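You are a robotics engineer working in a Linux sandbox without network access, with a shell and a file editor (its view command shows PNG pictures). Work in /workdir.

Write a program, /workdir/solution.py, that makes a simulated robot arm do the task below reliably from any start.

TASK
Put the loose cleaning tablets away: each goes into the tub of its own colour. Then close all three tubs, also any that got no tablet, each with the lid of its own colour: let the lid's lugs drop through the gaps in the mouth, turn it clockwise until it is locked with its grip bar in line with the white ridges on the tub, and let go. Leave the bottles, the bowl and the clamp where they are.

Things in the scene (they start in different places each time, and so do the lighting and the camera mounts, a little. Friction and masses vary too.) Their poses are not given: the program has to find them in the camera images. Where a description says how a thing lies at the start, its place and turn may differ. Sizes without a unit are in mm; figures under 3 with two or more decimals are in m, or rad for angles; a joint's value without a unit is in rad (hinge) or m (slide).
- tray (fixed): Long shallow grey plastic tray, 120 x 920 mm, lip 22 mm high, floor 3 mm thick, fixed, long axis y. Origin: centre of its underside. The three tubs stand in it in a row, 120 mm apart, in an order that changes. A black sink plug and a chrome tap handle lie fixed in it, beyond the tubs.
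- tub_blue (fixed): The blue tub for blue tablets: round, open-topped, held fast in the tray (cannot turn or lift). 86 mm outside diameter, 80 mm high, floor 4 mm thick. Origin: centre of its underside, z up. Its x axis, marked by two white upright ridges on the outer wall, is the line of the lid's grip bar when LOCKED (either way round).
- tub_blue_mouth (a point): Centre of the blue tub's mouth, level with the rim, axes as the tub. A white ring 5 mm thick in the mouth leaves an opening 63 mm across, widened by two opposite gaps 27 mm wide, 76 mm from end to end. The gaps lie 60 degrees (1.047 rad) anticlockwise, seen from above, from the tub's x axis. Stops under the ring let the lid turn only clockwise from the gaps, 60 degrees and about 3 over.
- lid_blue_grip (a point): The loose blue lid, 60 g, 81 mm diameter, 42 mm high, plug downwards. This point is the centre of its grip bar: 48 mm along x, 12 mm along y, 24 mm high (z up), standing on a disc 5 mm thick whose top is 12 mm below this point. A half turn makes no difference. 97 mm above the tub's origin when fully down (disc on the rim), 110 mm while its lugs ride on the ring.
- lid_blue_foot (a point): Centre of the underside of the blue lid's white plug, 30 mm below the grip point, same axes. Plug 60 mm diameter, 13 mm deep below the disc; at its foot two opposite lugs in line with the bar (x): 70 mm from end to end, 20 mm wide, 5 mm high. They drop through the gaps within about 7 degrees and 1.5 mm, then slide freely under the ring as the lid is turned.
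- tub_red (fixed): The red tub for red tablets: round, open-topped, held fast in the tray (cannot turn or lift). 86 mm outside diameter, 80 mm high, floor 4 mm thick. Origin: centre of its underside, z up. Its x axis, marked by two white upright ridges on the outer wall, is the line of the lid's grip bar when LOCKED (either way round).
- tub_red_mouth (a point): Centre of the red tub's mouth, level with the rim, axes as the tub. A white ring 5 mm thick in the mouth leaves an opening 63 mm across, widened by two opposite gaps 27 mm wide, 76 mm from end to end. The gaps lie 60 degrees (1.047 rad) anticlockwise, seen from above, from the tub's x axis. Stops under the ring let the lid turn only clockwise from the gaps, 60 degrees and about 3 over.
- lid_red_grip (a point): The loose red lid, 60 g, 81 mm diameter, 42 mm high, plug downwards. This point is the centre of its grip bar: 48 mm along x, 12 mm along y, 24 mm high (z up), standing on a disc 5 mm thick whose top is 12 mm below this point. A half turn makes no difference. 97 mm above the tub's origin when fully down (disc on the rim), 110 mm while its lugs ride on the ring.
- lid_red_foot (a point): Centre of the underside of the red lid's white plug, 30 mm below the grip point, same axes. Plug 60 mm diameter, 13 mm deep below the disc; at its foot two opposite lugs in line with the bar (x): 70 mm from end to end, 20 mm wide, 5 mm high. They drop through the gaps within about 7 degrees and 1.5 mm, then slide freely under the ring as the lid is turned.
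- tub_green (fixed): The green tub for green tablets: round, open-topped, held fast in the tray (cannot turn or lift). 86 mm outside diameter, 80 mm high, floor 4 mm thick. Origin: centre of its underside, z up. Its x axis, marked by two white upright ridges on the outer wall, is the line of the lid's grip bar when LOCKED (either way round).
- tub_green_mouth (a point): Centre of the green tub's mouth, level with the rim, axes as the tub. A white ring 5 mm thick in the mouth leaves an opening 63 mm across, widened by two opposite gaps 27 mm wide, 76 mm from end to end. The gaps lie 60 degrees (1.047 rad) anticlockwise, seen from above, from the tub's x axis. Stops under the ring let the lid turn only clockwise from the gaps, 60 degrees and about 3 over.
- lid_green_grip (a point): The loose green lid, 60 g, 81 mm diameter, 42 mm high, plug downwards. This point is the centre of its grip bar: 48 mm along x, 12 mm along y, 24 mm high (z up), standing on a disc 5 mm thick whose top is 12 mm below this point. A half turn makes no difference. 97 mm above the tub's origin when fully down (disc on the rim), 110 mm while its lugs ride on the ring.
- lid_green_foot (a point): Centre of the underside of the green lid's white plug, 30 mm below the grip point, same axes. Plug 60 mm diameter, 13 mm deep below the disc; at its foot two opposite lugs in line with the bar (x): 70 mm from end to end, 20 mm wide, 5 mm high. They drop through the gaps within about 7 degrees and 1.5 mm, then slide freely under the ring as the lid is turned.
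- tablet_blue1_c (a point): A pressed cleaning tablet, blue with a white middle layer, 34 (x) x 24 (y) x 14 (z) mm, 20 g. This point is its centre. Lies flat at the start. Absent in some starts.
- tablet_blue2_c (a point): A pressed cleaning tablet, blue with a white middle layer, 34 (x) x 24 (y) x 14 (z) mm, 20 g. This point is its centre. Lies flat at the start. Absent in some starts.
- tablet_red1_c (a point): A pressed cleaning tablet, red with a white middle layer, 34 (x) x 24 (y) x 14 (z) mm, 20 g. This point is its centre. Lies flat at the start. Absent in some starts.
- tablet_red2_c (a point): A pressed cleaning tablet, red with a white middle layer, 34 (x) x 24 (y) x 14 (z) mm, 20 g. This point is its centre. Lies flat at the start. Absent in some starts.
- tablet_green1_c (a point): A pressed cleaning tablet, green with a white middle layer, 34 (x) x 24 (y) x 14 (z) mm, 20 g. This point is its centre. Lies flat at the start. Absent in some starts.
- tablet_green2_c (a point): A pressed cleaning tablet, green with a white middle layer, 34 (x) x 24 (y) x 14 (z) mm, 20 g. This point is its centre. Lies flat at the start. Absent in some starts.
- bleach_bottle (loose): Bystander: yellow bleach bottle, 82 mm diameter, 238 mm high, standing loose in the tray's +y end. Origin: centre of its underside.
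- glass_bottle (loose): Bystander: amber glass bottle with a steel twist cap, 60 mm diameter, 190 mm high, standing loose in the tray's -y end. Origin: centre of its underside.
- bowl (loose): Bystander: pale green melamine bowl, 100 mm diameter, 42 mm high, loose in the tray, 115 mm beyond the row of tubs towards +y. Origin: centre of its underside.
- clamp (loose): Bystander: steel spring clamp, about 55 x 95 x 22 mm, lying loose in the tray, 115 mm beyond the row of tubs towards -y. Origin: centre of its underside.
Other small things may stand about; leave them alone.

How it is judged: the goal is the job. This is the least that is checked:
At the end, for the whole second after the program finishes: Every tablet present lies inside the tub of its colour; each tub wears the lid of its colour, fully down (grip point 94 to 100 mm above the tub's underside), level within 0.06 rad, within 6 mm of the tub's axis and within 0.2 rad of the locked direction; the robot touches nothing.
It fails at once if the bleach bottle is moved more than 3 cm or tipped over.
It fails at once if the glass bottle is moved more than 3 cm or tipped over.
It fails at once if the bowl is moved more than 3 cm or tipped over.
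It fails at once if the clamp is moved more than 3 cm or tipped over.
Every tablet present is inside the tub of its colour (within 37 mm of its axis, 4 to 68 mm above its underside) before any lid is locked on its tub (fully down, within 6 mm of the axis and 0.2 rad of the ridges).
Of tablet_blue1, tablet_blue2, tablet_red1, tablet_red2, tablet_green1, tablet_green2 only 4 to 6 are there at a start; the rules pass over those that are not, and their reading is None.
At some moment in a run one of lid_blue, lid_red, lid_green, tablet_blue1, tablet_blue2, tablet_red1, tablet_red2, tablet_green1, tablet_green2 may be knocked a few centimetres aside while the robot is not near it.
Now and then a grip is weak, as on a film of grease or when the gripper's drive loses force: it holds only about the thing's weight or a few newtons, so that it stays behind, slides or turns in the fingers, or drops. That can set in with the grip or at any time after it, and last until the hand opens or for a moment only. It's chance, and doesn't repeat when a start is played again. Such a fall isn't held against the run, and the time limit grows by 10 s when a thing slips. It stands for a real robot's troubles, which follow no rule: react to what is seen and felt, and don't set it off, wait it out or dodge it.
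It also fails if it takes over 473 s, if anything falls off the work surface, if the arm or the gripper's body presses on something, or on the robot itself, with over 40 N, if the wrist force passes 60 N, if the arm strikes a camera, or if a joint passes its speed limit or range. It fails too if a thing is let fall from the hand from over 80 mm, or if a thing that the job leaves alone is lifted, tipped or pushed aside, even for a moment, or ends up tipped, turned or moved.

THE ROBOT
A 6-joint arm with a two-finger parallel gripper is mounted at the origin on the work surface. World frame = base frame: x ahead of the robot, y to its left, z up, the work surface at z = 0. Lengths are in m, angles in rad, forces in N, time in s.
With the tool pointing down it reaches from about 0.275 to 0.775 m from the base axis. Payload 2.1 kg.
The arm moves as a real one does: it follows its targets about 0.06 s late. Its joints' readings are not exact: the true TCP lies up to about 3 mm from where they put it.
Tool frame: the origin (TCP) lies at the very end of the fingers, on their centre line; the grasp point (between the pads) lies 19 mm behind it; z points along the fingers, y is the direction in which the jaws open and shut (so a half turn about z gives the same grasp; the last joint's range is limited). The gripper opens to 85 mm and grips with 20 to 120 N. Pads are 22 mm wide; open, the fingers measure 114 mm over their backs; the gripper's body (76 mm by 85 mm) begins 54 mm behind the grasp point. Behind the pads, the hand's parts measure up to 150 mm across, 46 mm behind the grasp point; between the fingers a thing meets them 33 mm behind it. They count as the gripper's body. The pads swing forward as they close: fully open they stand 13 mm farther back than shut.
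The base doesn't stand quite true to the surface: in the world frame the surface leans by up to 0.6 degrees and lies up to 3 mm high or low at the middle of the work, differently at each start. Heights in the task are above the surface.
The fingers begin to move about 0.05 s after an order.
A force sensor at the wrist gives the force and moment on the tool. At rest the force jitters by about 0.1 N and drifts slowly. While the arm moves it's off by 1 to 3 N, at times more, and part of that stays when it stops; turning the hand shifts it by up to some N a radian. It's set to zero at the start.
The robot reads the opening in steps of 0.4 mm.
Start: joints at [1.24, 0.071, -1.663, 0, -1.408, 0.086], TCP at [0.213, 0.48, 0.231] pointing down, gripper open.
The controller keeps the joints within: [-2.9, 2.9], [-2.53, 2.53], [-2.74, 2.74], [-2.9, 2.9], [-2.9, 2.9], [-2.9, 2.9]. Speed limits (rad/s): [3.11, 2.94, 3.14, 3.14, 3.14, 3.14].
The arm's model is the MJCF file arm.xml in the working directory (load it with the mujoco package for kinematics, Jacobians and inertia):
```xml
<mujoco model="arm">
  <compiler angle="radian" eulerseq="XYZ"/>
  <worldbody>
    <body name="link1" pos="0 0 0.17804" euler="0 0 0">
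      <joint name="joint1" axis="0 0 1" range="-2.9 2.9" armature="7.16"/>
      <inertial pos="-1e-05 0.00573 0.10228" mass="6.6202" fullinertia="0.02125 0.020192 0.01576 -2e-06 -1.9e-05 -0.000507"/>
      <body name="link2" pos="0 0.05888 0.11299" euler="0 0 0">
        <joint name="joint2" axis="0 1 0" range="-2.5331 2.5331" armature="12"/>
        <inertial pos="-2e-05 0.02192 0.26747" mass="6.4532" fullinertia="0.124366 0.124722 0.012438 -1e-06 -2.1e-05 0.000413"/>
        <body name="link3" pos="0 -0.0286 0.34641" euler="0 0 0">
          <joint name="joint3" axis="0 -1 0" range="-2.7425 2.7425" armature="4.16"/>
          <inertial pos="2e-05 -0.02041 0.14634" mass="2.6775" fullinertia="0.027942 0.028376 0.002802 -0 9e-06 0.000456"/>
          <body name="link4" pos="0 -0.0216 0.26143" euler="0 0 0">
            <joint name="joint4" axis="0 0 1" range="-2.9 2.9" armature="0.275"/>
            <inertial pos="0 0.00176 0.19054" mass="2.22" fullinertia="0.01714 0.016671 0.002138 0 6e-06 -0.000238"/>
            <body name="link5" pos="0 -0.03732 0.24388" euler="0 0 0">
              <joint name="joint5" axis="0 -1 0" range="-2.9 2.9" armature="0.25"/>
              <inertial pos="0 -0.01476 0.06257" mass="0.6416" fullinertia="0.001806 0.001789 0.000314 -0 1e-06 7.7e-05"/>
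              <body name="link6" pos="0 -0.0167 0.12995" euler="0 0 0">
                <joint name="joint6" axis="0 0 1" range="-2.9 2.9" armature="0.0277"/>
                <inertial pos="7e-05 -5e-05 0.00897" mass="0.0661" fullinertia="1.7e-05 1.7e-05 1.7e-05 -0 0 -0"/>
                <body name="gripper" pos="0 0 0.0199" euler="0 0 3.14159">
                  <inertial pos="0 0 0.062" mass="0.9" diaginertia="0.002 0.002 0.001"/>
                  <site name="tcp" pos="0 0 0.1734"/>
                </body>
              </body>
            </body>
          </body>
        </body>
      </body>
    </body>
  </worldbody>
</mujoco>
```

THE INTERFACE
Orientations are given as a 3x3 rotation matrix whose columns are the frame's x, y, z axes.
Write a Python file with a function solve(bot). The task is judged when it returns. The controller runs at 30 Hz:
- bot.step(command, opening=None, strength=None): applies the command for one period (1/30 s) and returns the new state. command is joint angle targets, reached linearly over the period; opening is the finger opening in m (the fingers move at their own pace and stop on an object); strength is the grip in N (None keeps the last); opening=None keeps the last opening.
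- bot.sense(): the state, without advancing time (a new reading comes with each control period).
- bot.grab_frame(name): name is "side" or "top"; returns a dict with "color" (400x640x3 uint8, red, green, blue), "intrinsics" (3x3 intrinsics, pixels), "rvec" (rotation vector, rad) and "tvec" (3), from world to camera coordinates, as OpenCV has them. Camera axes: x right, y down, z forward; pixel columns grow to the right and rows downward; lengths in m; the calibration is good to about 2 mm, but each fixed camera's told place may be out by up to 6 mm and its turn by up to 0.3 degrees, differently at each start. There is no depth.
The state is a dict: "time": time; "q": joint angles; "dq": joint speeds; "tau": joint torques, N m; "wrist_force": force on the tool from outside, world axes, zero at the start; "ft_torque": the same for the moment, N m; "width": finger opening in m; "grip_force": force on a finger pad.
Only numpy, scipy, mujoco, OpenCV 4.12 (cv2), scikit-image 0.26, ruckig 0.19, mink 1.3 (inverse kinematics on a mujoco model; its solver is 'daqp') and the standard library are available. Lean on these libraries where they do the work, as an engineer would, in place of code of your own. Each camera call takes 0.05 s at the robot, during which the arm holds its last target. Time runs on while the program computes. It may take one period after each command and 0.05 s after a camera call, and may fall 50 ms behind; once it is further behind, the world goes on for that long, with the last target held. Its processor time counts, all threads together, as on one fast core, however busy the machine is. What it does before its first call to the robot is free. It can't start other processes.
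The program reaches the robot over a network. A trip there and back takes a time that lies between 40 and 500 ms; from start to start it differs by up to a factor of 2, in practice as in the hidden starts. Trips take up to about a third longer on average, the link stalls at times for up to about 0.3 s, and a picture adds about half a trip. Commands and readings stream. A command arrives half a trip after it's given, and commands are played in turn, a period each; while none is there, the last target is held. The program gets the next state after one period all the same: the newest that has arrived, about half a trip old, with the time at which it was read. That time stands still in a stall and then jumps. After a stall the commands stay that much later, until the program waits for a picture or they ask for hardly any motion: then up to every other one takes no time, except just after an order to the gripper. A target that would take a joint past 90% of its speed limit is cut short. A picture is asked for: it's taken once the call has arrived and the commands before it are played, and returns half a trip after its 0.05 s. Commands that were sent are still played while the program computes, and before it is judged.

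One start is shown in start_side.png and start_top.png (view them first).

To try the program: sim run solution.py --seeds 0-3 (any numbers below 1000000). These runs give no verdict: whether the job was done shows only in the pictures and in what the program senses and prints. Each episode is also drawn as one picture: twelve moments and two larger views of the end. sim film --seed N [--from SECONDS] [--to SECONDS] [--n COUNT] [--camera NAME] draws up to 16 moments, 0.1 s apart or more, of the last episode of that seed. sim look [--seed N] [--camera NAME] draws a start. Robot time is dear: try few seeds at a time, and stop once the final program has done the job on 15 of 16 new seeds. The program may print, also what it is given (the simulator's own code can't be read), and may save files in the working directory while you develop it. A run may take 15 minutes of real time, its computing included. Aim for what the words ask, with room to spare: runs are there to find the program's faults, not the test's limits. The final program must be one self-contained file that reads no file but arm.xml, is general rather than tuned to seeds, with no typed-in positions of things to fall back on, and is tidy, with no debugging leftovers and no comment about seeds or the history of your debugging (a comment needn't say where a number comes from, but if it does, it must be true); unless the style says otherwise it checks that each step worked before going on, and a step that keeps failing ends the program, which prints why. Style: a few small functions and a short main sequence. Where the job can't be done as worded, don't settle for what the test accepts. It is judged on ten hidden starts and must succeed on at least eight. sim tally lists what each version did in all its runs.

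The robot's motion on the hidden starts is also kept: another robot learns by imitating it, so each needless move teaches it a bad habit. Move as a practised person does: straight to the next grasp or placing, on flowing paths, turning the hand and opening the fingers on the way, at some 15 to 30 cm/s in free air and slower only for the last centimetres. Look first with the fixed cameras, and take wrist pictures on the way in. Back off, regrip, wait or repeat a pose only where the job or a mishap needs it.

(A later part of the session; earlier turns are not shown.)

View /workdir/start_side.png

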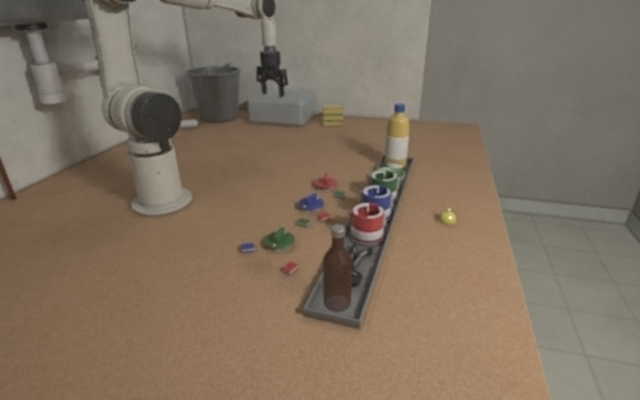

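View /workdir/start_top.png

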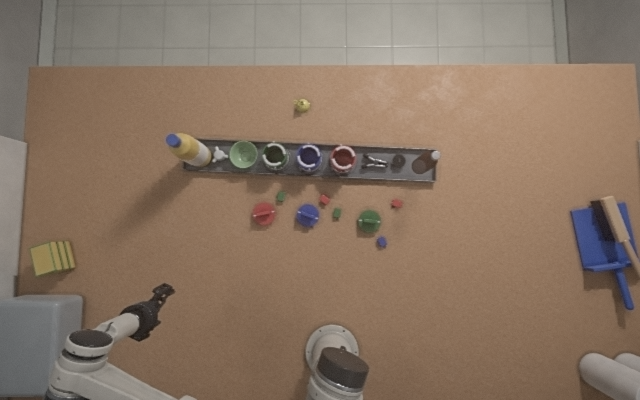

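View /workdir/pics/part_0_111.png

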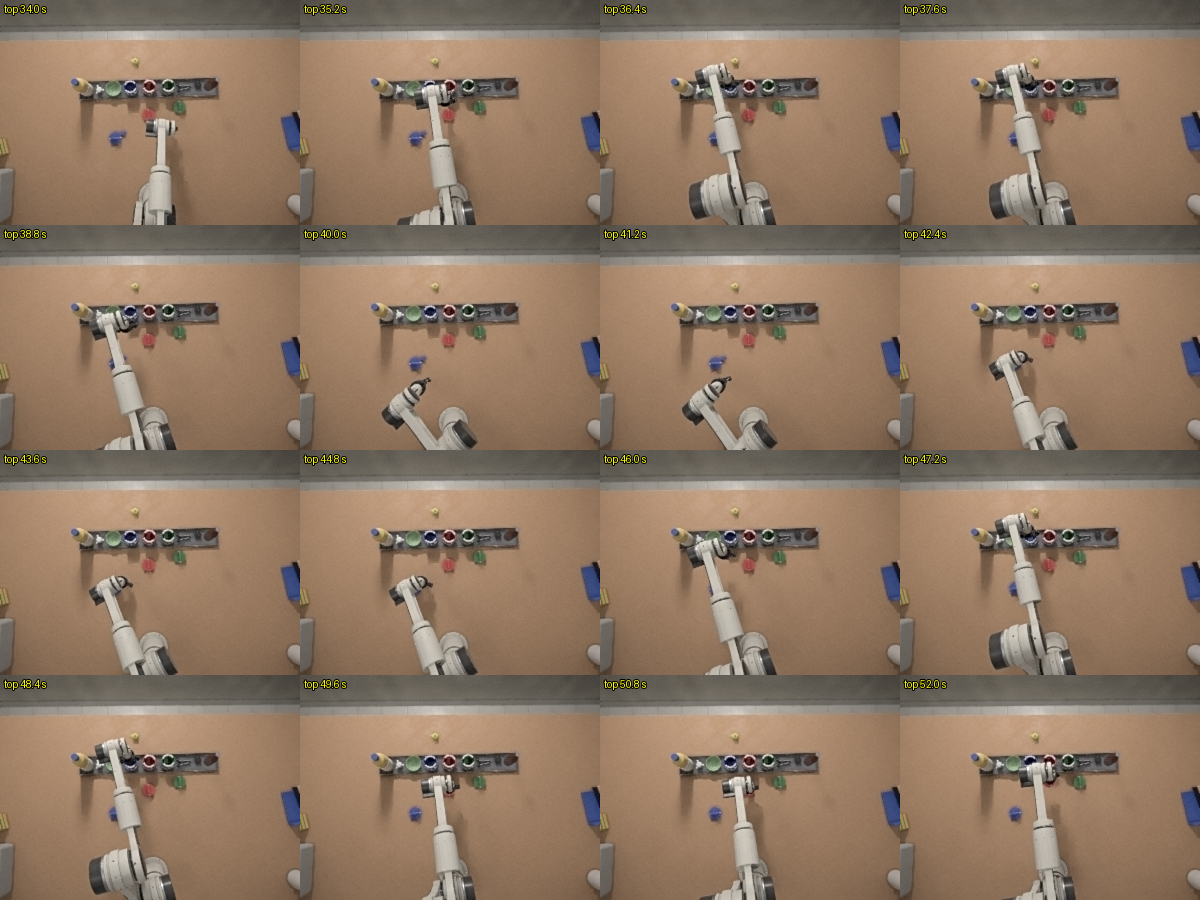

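```bash
cd /workdir && sim run solution.py --seeds 112-115
```

```text
seed 112: ran (69.43 s, 1.25 s of it while the program computed)
  peaks (forces smoothed over 0.04 s; joint_speed as a share of its limit): {'wrist_N': 25.15, 'joint_speed': 0.57}
  printed:
    blue tablet: done
    red tablet: done
    green tablet: done
    red tablet: done
    green lid: done
    red lid: done
    blue lid: done
    the tablets are put away and all three lids are locked
seed 113: ran (76.15 s, 1.18 s of it while the program computed)
  peaks (forces smoothed over 0.04 s; joint_speed as a share of its limit): {'wrist_N': 26.71, 'joint_speed': 0.55}
  printed:
    green tablet: done
    red tablet: done
    green tablet: done
    red tablet: done
    blue lid: done
    red lid: done
    green lid: done
    the tablets are put away and all three lids are locked
seed 114: ran (75.01 s, 1.34 s of it while the program computed)
  peaks (forces smoothed over 0.04 s; joint_speed as a share of its limit): {'wrist_N': 22.42, 'joint_speed': 0.48}
  printed:
    blue tablet: done
    red tablet: done
    blue tablet: done
    green tablet: done
    blue lid: done
    red lid: done
    green lid: done
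    the tablets are put away and all three lids are locked
seed 115: ran (85.68 s, 1.45 s of it while the program computed)
  peaks (forces smoothed over 0.04 s; joint_speed as a share of its limit): {'wrist_N': 23.24, 'joint_speed': 0.56}
  printed:
    green tablet: done
    blue tablet: done
    red tablet: done
    red tablet: done
    green tablet: done
    green lid: done
    blue lid: done
    red lid: done
    the tablets are put away and all three lids are locked
seed 112 drawn, picture: /workdir/pics/film_50_112.png
seed 113 drawn, picture: /workdir/pics/film_50_113.png
seed 114 drawn, picture: /workdir/pics/film_50_114.png
seed 115 drawn, picture: /workdir/pics/film_50_115.png
4 run
```

View /workdir/pics/film_50_112.png

View /workdir/pics/film_50_113.png

View /workdir/pics/film_50_114.png

View /workdir/pics/film_50_115.png

```bash
cd /workdir && sim tally; wc -l solution.py
```

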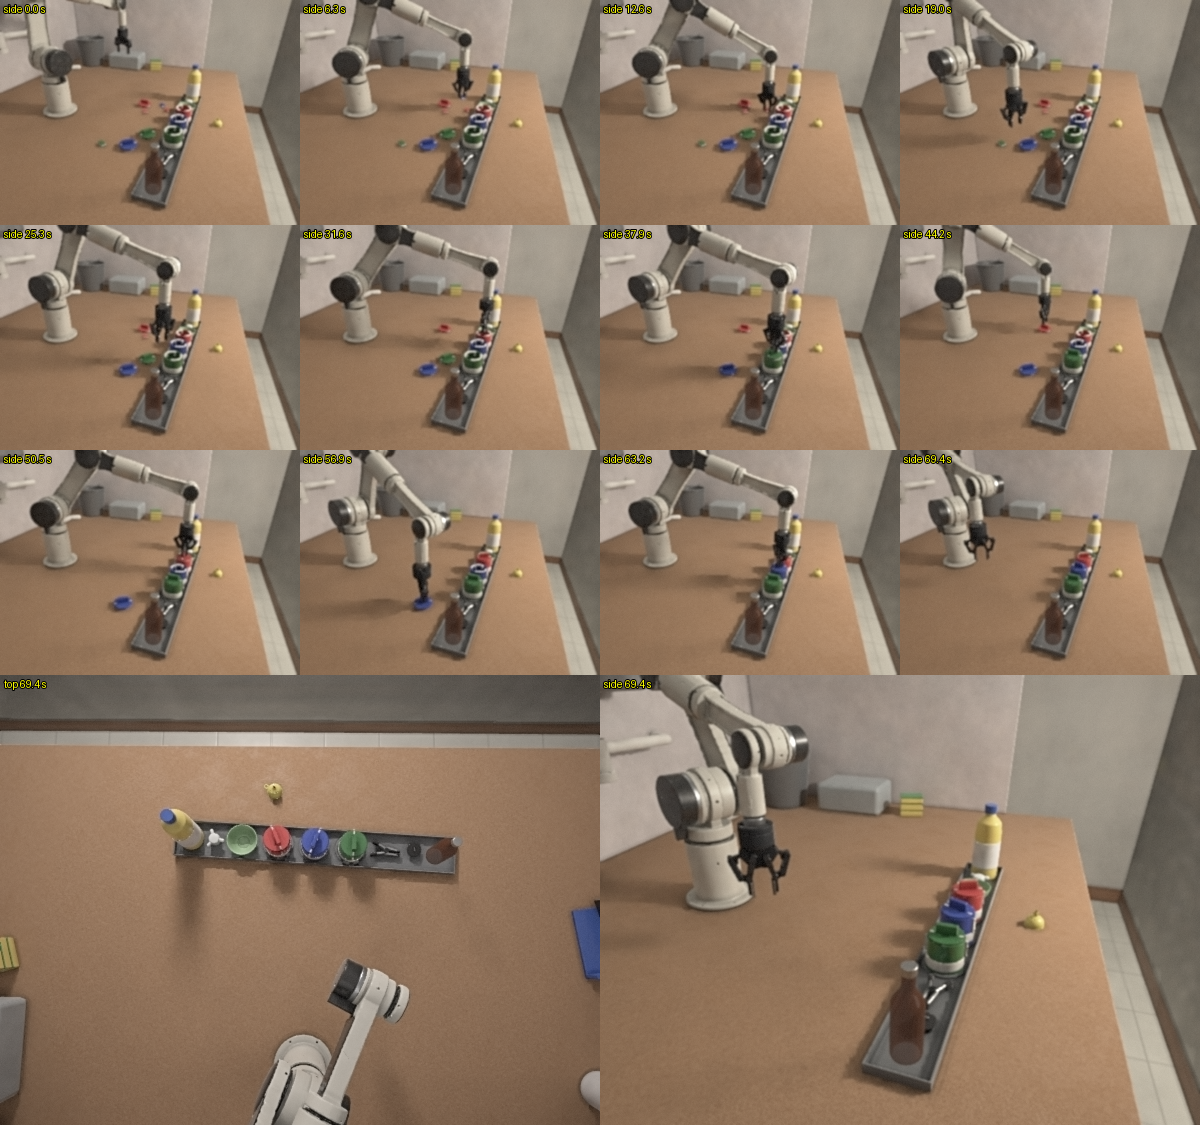

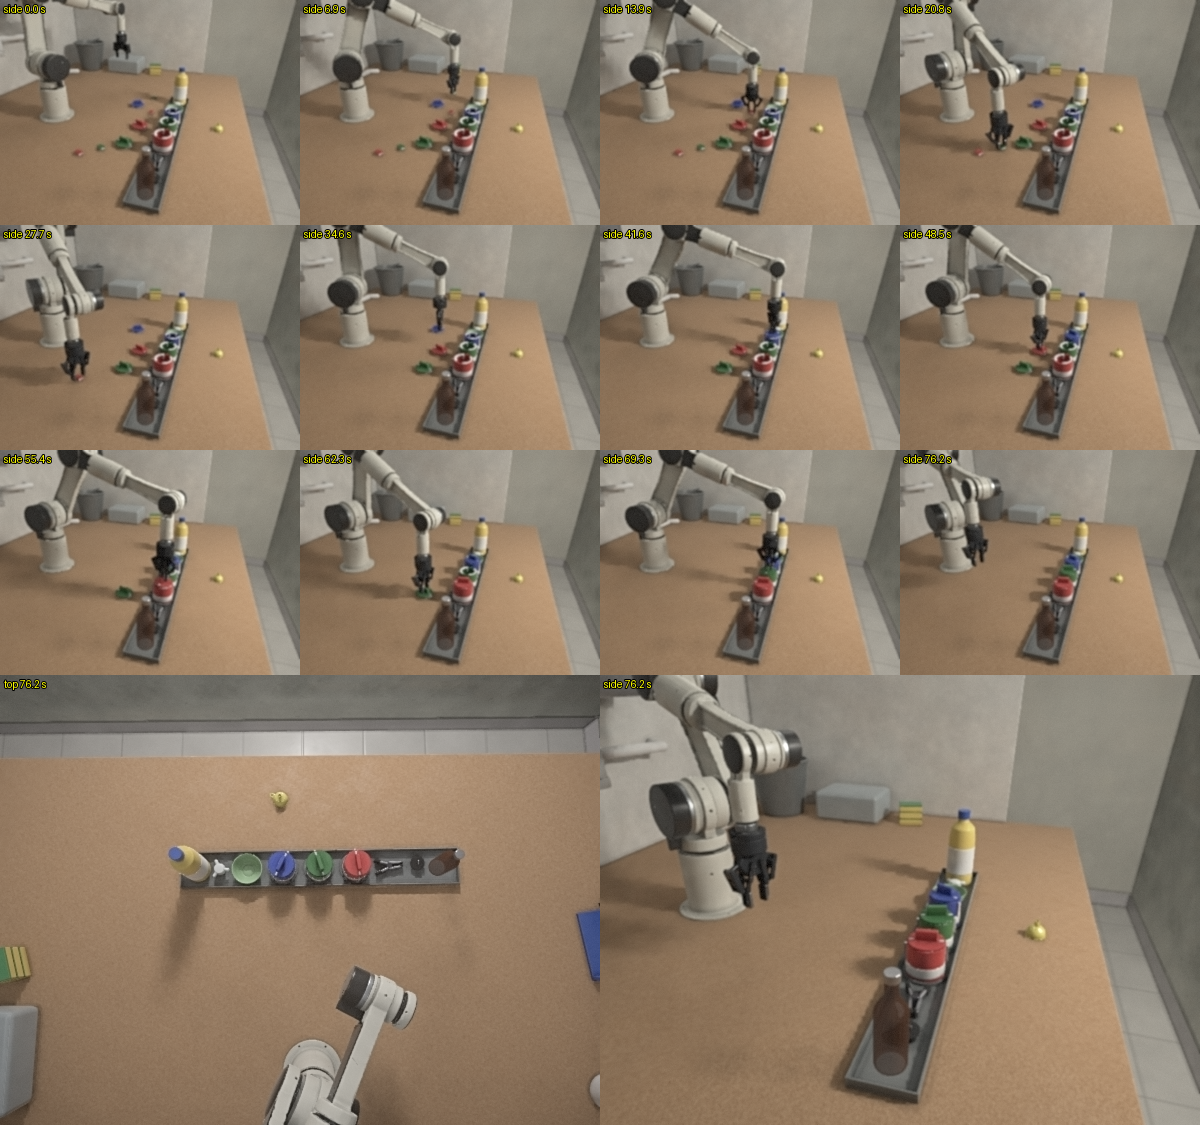

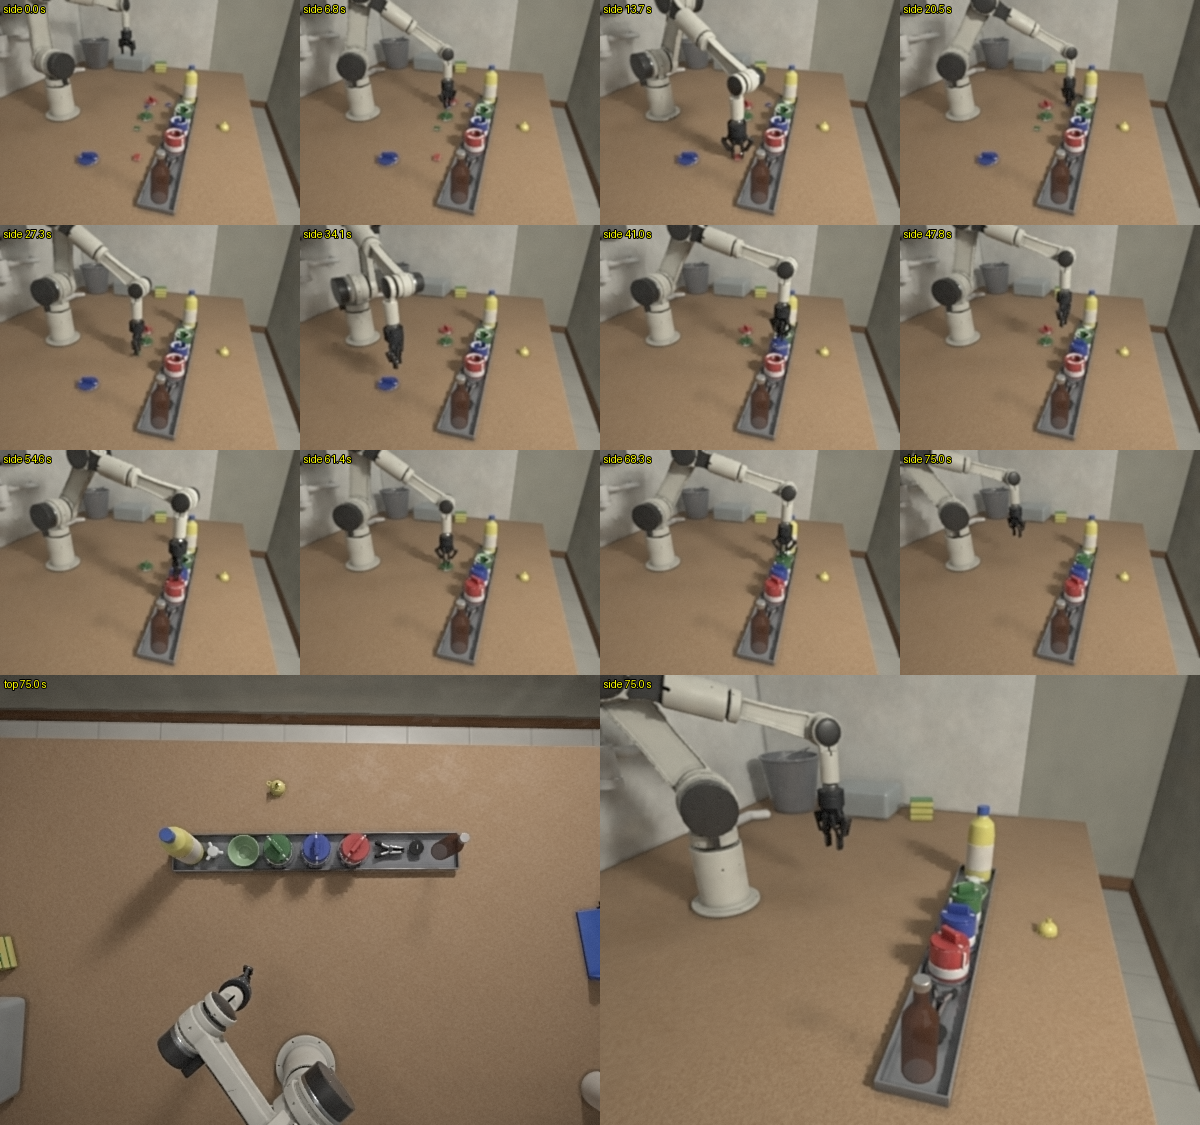

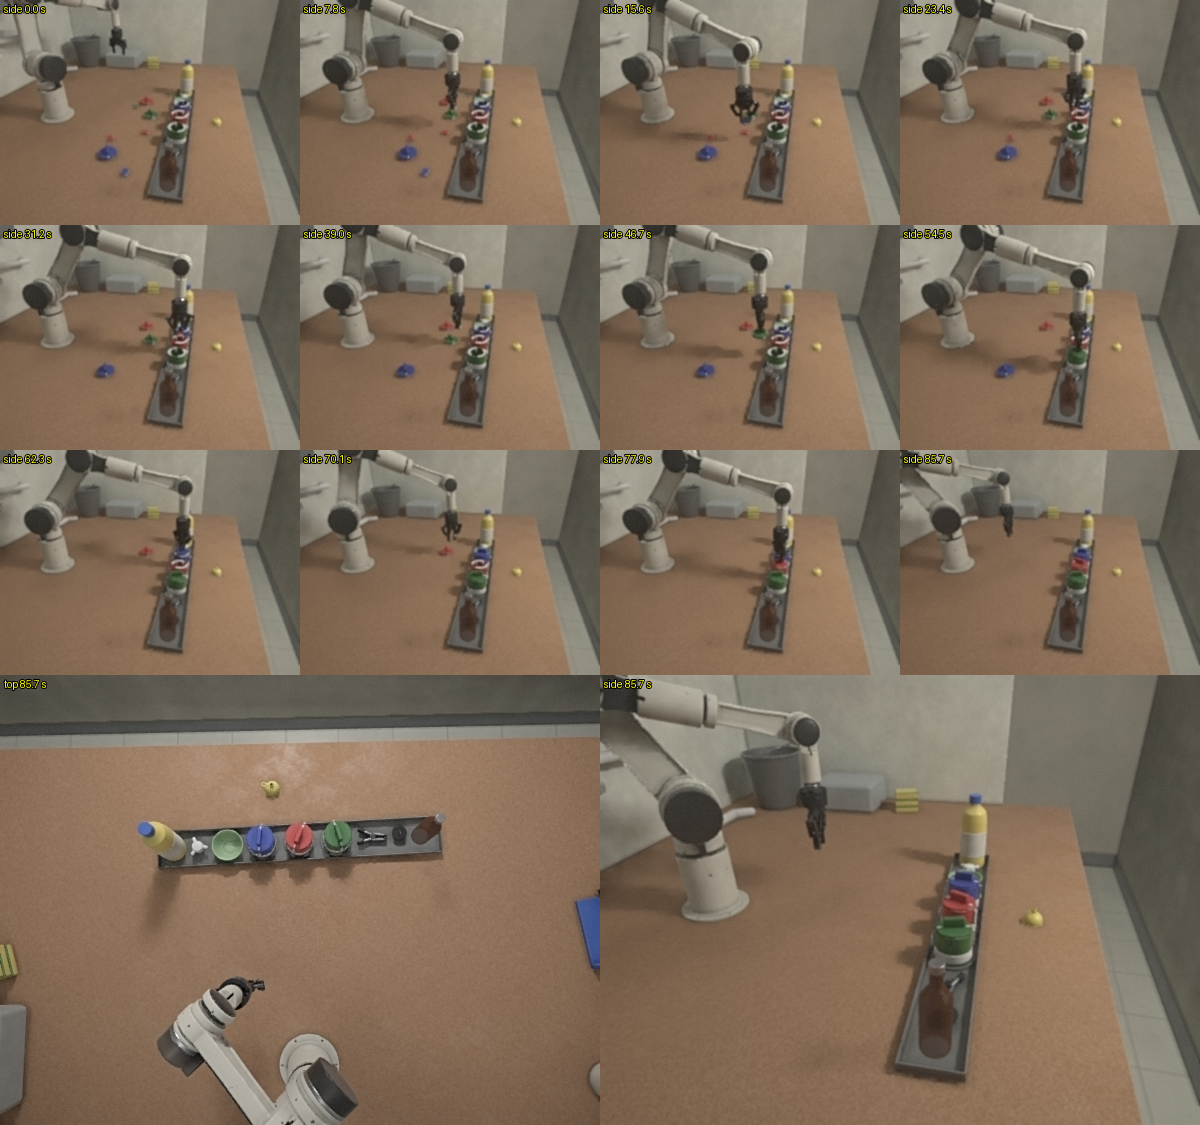

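```text
version 1, grab.py: 12 runs, on seeds 0-11; peak wrist force 0 N, highest fall 0 mm, largest shift of a thing to be left alone 0 mm
version 2, exp1.py: 1 runs, on seeds 1; peak wrist force 63 N, highest fall 38 mm, largest shift of a thing to be left alone 0 mm
version 3, exp2.py: 2 runs, on seeds 2,6; peak wrist force 4 N, highest fall 0 mm, largest shift of a thing to be left alone 0 mm
version 4, dev.py: 4 runs, on seeds 1,4-6; peak wrist force 31 N, highest fall 42 mm, largest shift of a thing to be left alone 0 mm
version 5, dev.py: 6 runs, on seeds 20-25; peak wrist force 44 N, highest fall 42 mm, largest shift of a thing to be left alone 0 mm
version 6, dev.py: 1 runs, on seeds 25; peak wrist force 30 N, highest fall 42 mm, largest shift of a thing to be left alone 0 mm
version 7, dev.py: 7 runs, on seeds 24,26-31; peak wrist force 32 N, highest fall 42 mm, largest shift of a thing to be left alone 0 mm
version 8, dev.py: 1 runs, on seeds 27; peak wrist force 32 N, highest fall 43 mm, largest shift of a thing to be left alone 0 mm
version 9, solution.py as it stands: 16 runs, on seeds 100-115; peak wrist force 28 N, highest fall 44 mm, largest shift of a thing to be left alone 0 mm
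879 solution.py
```

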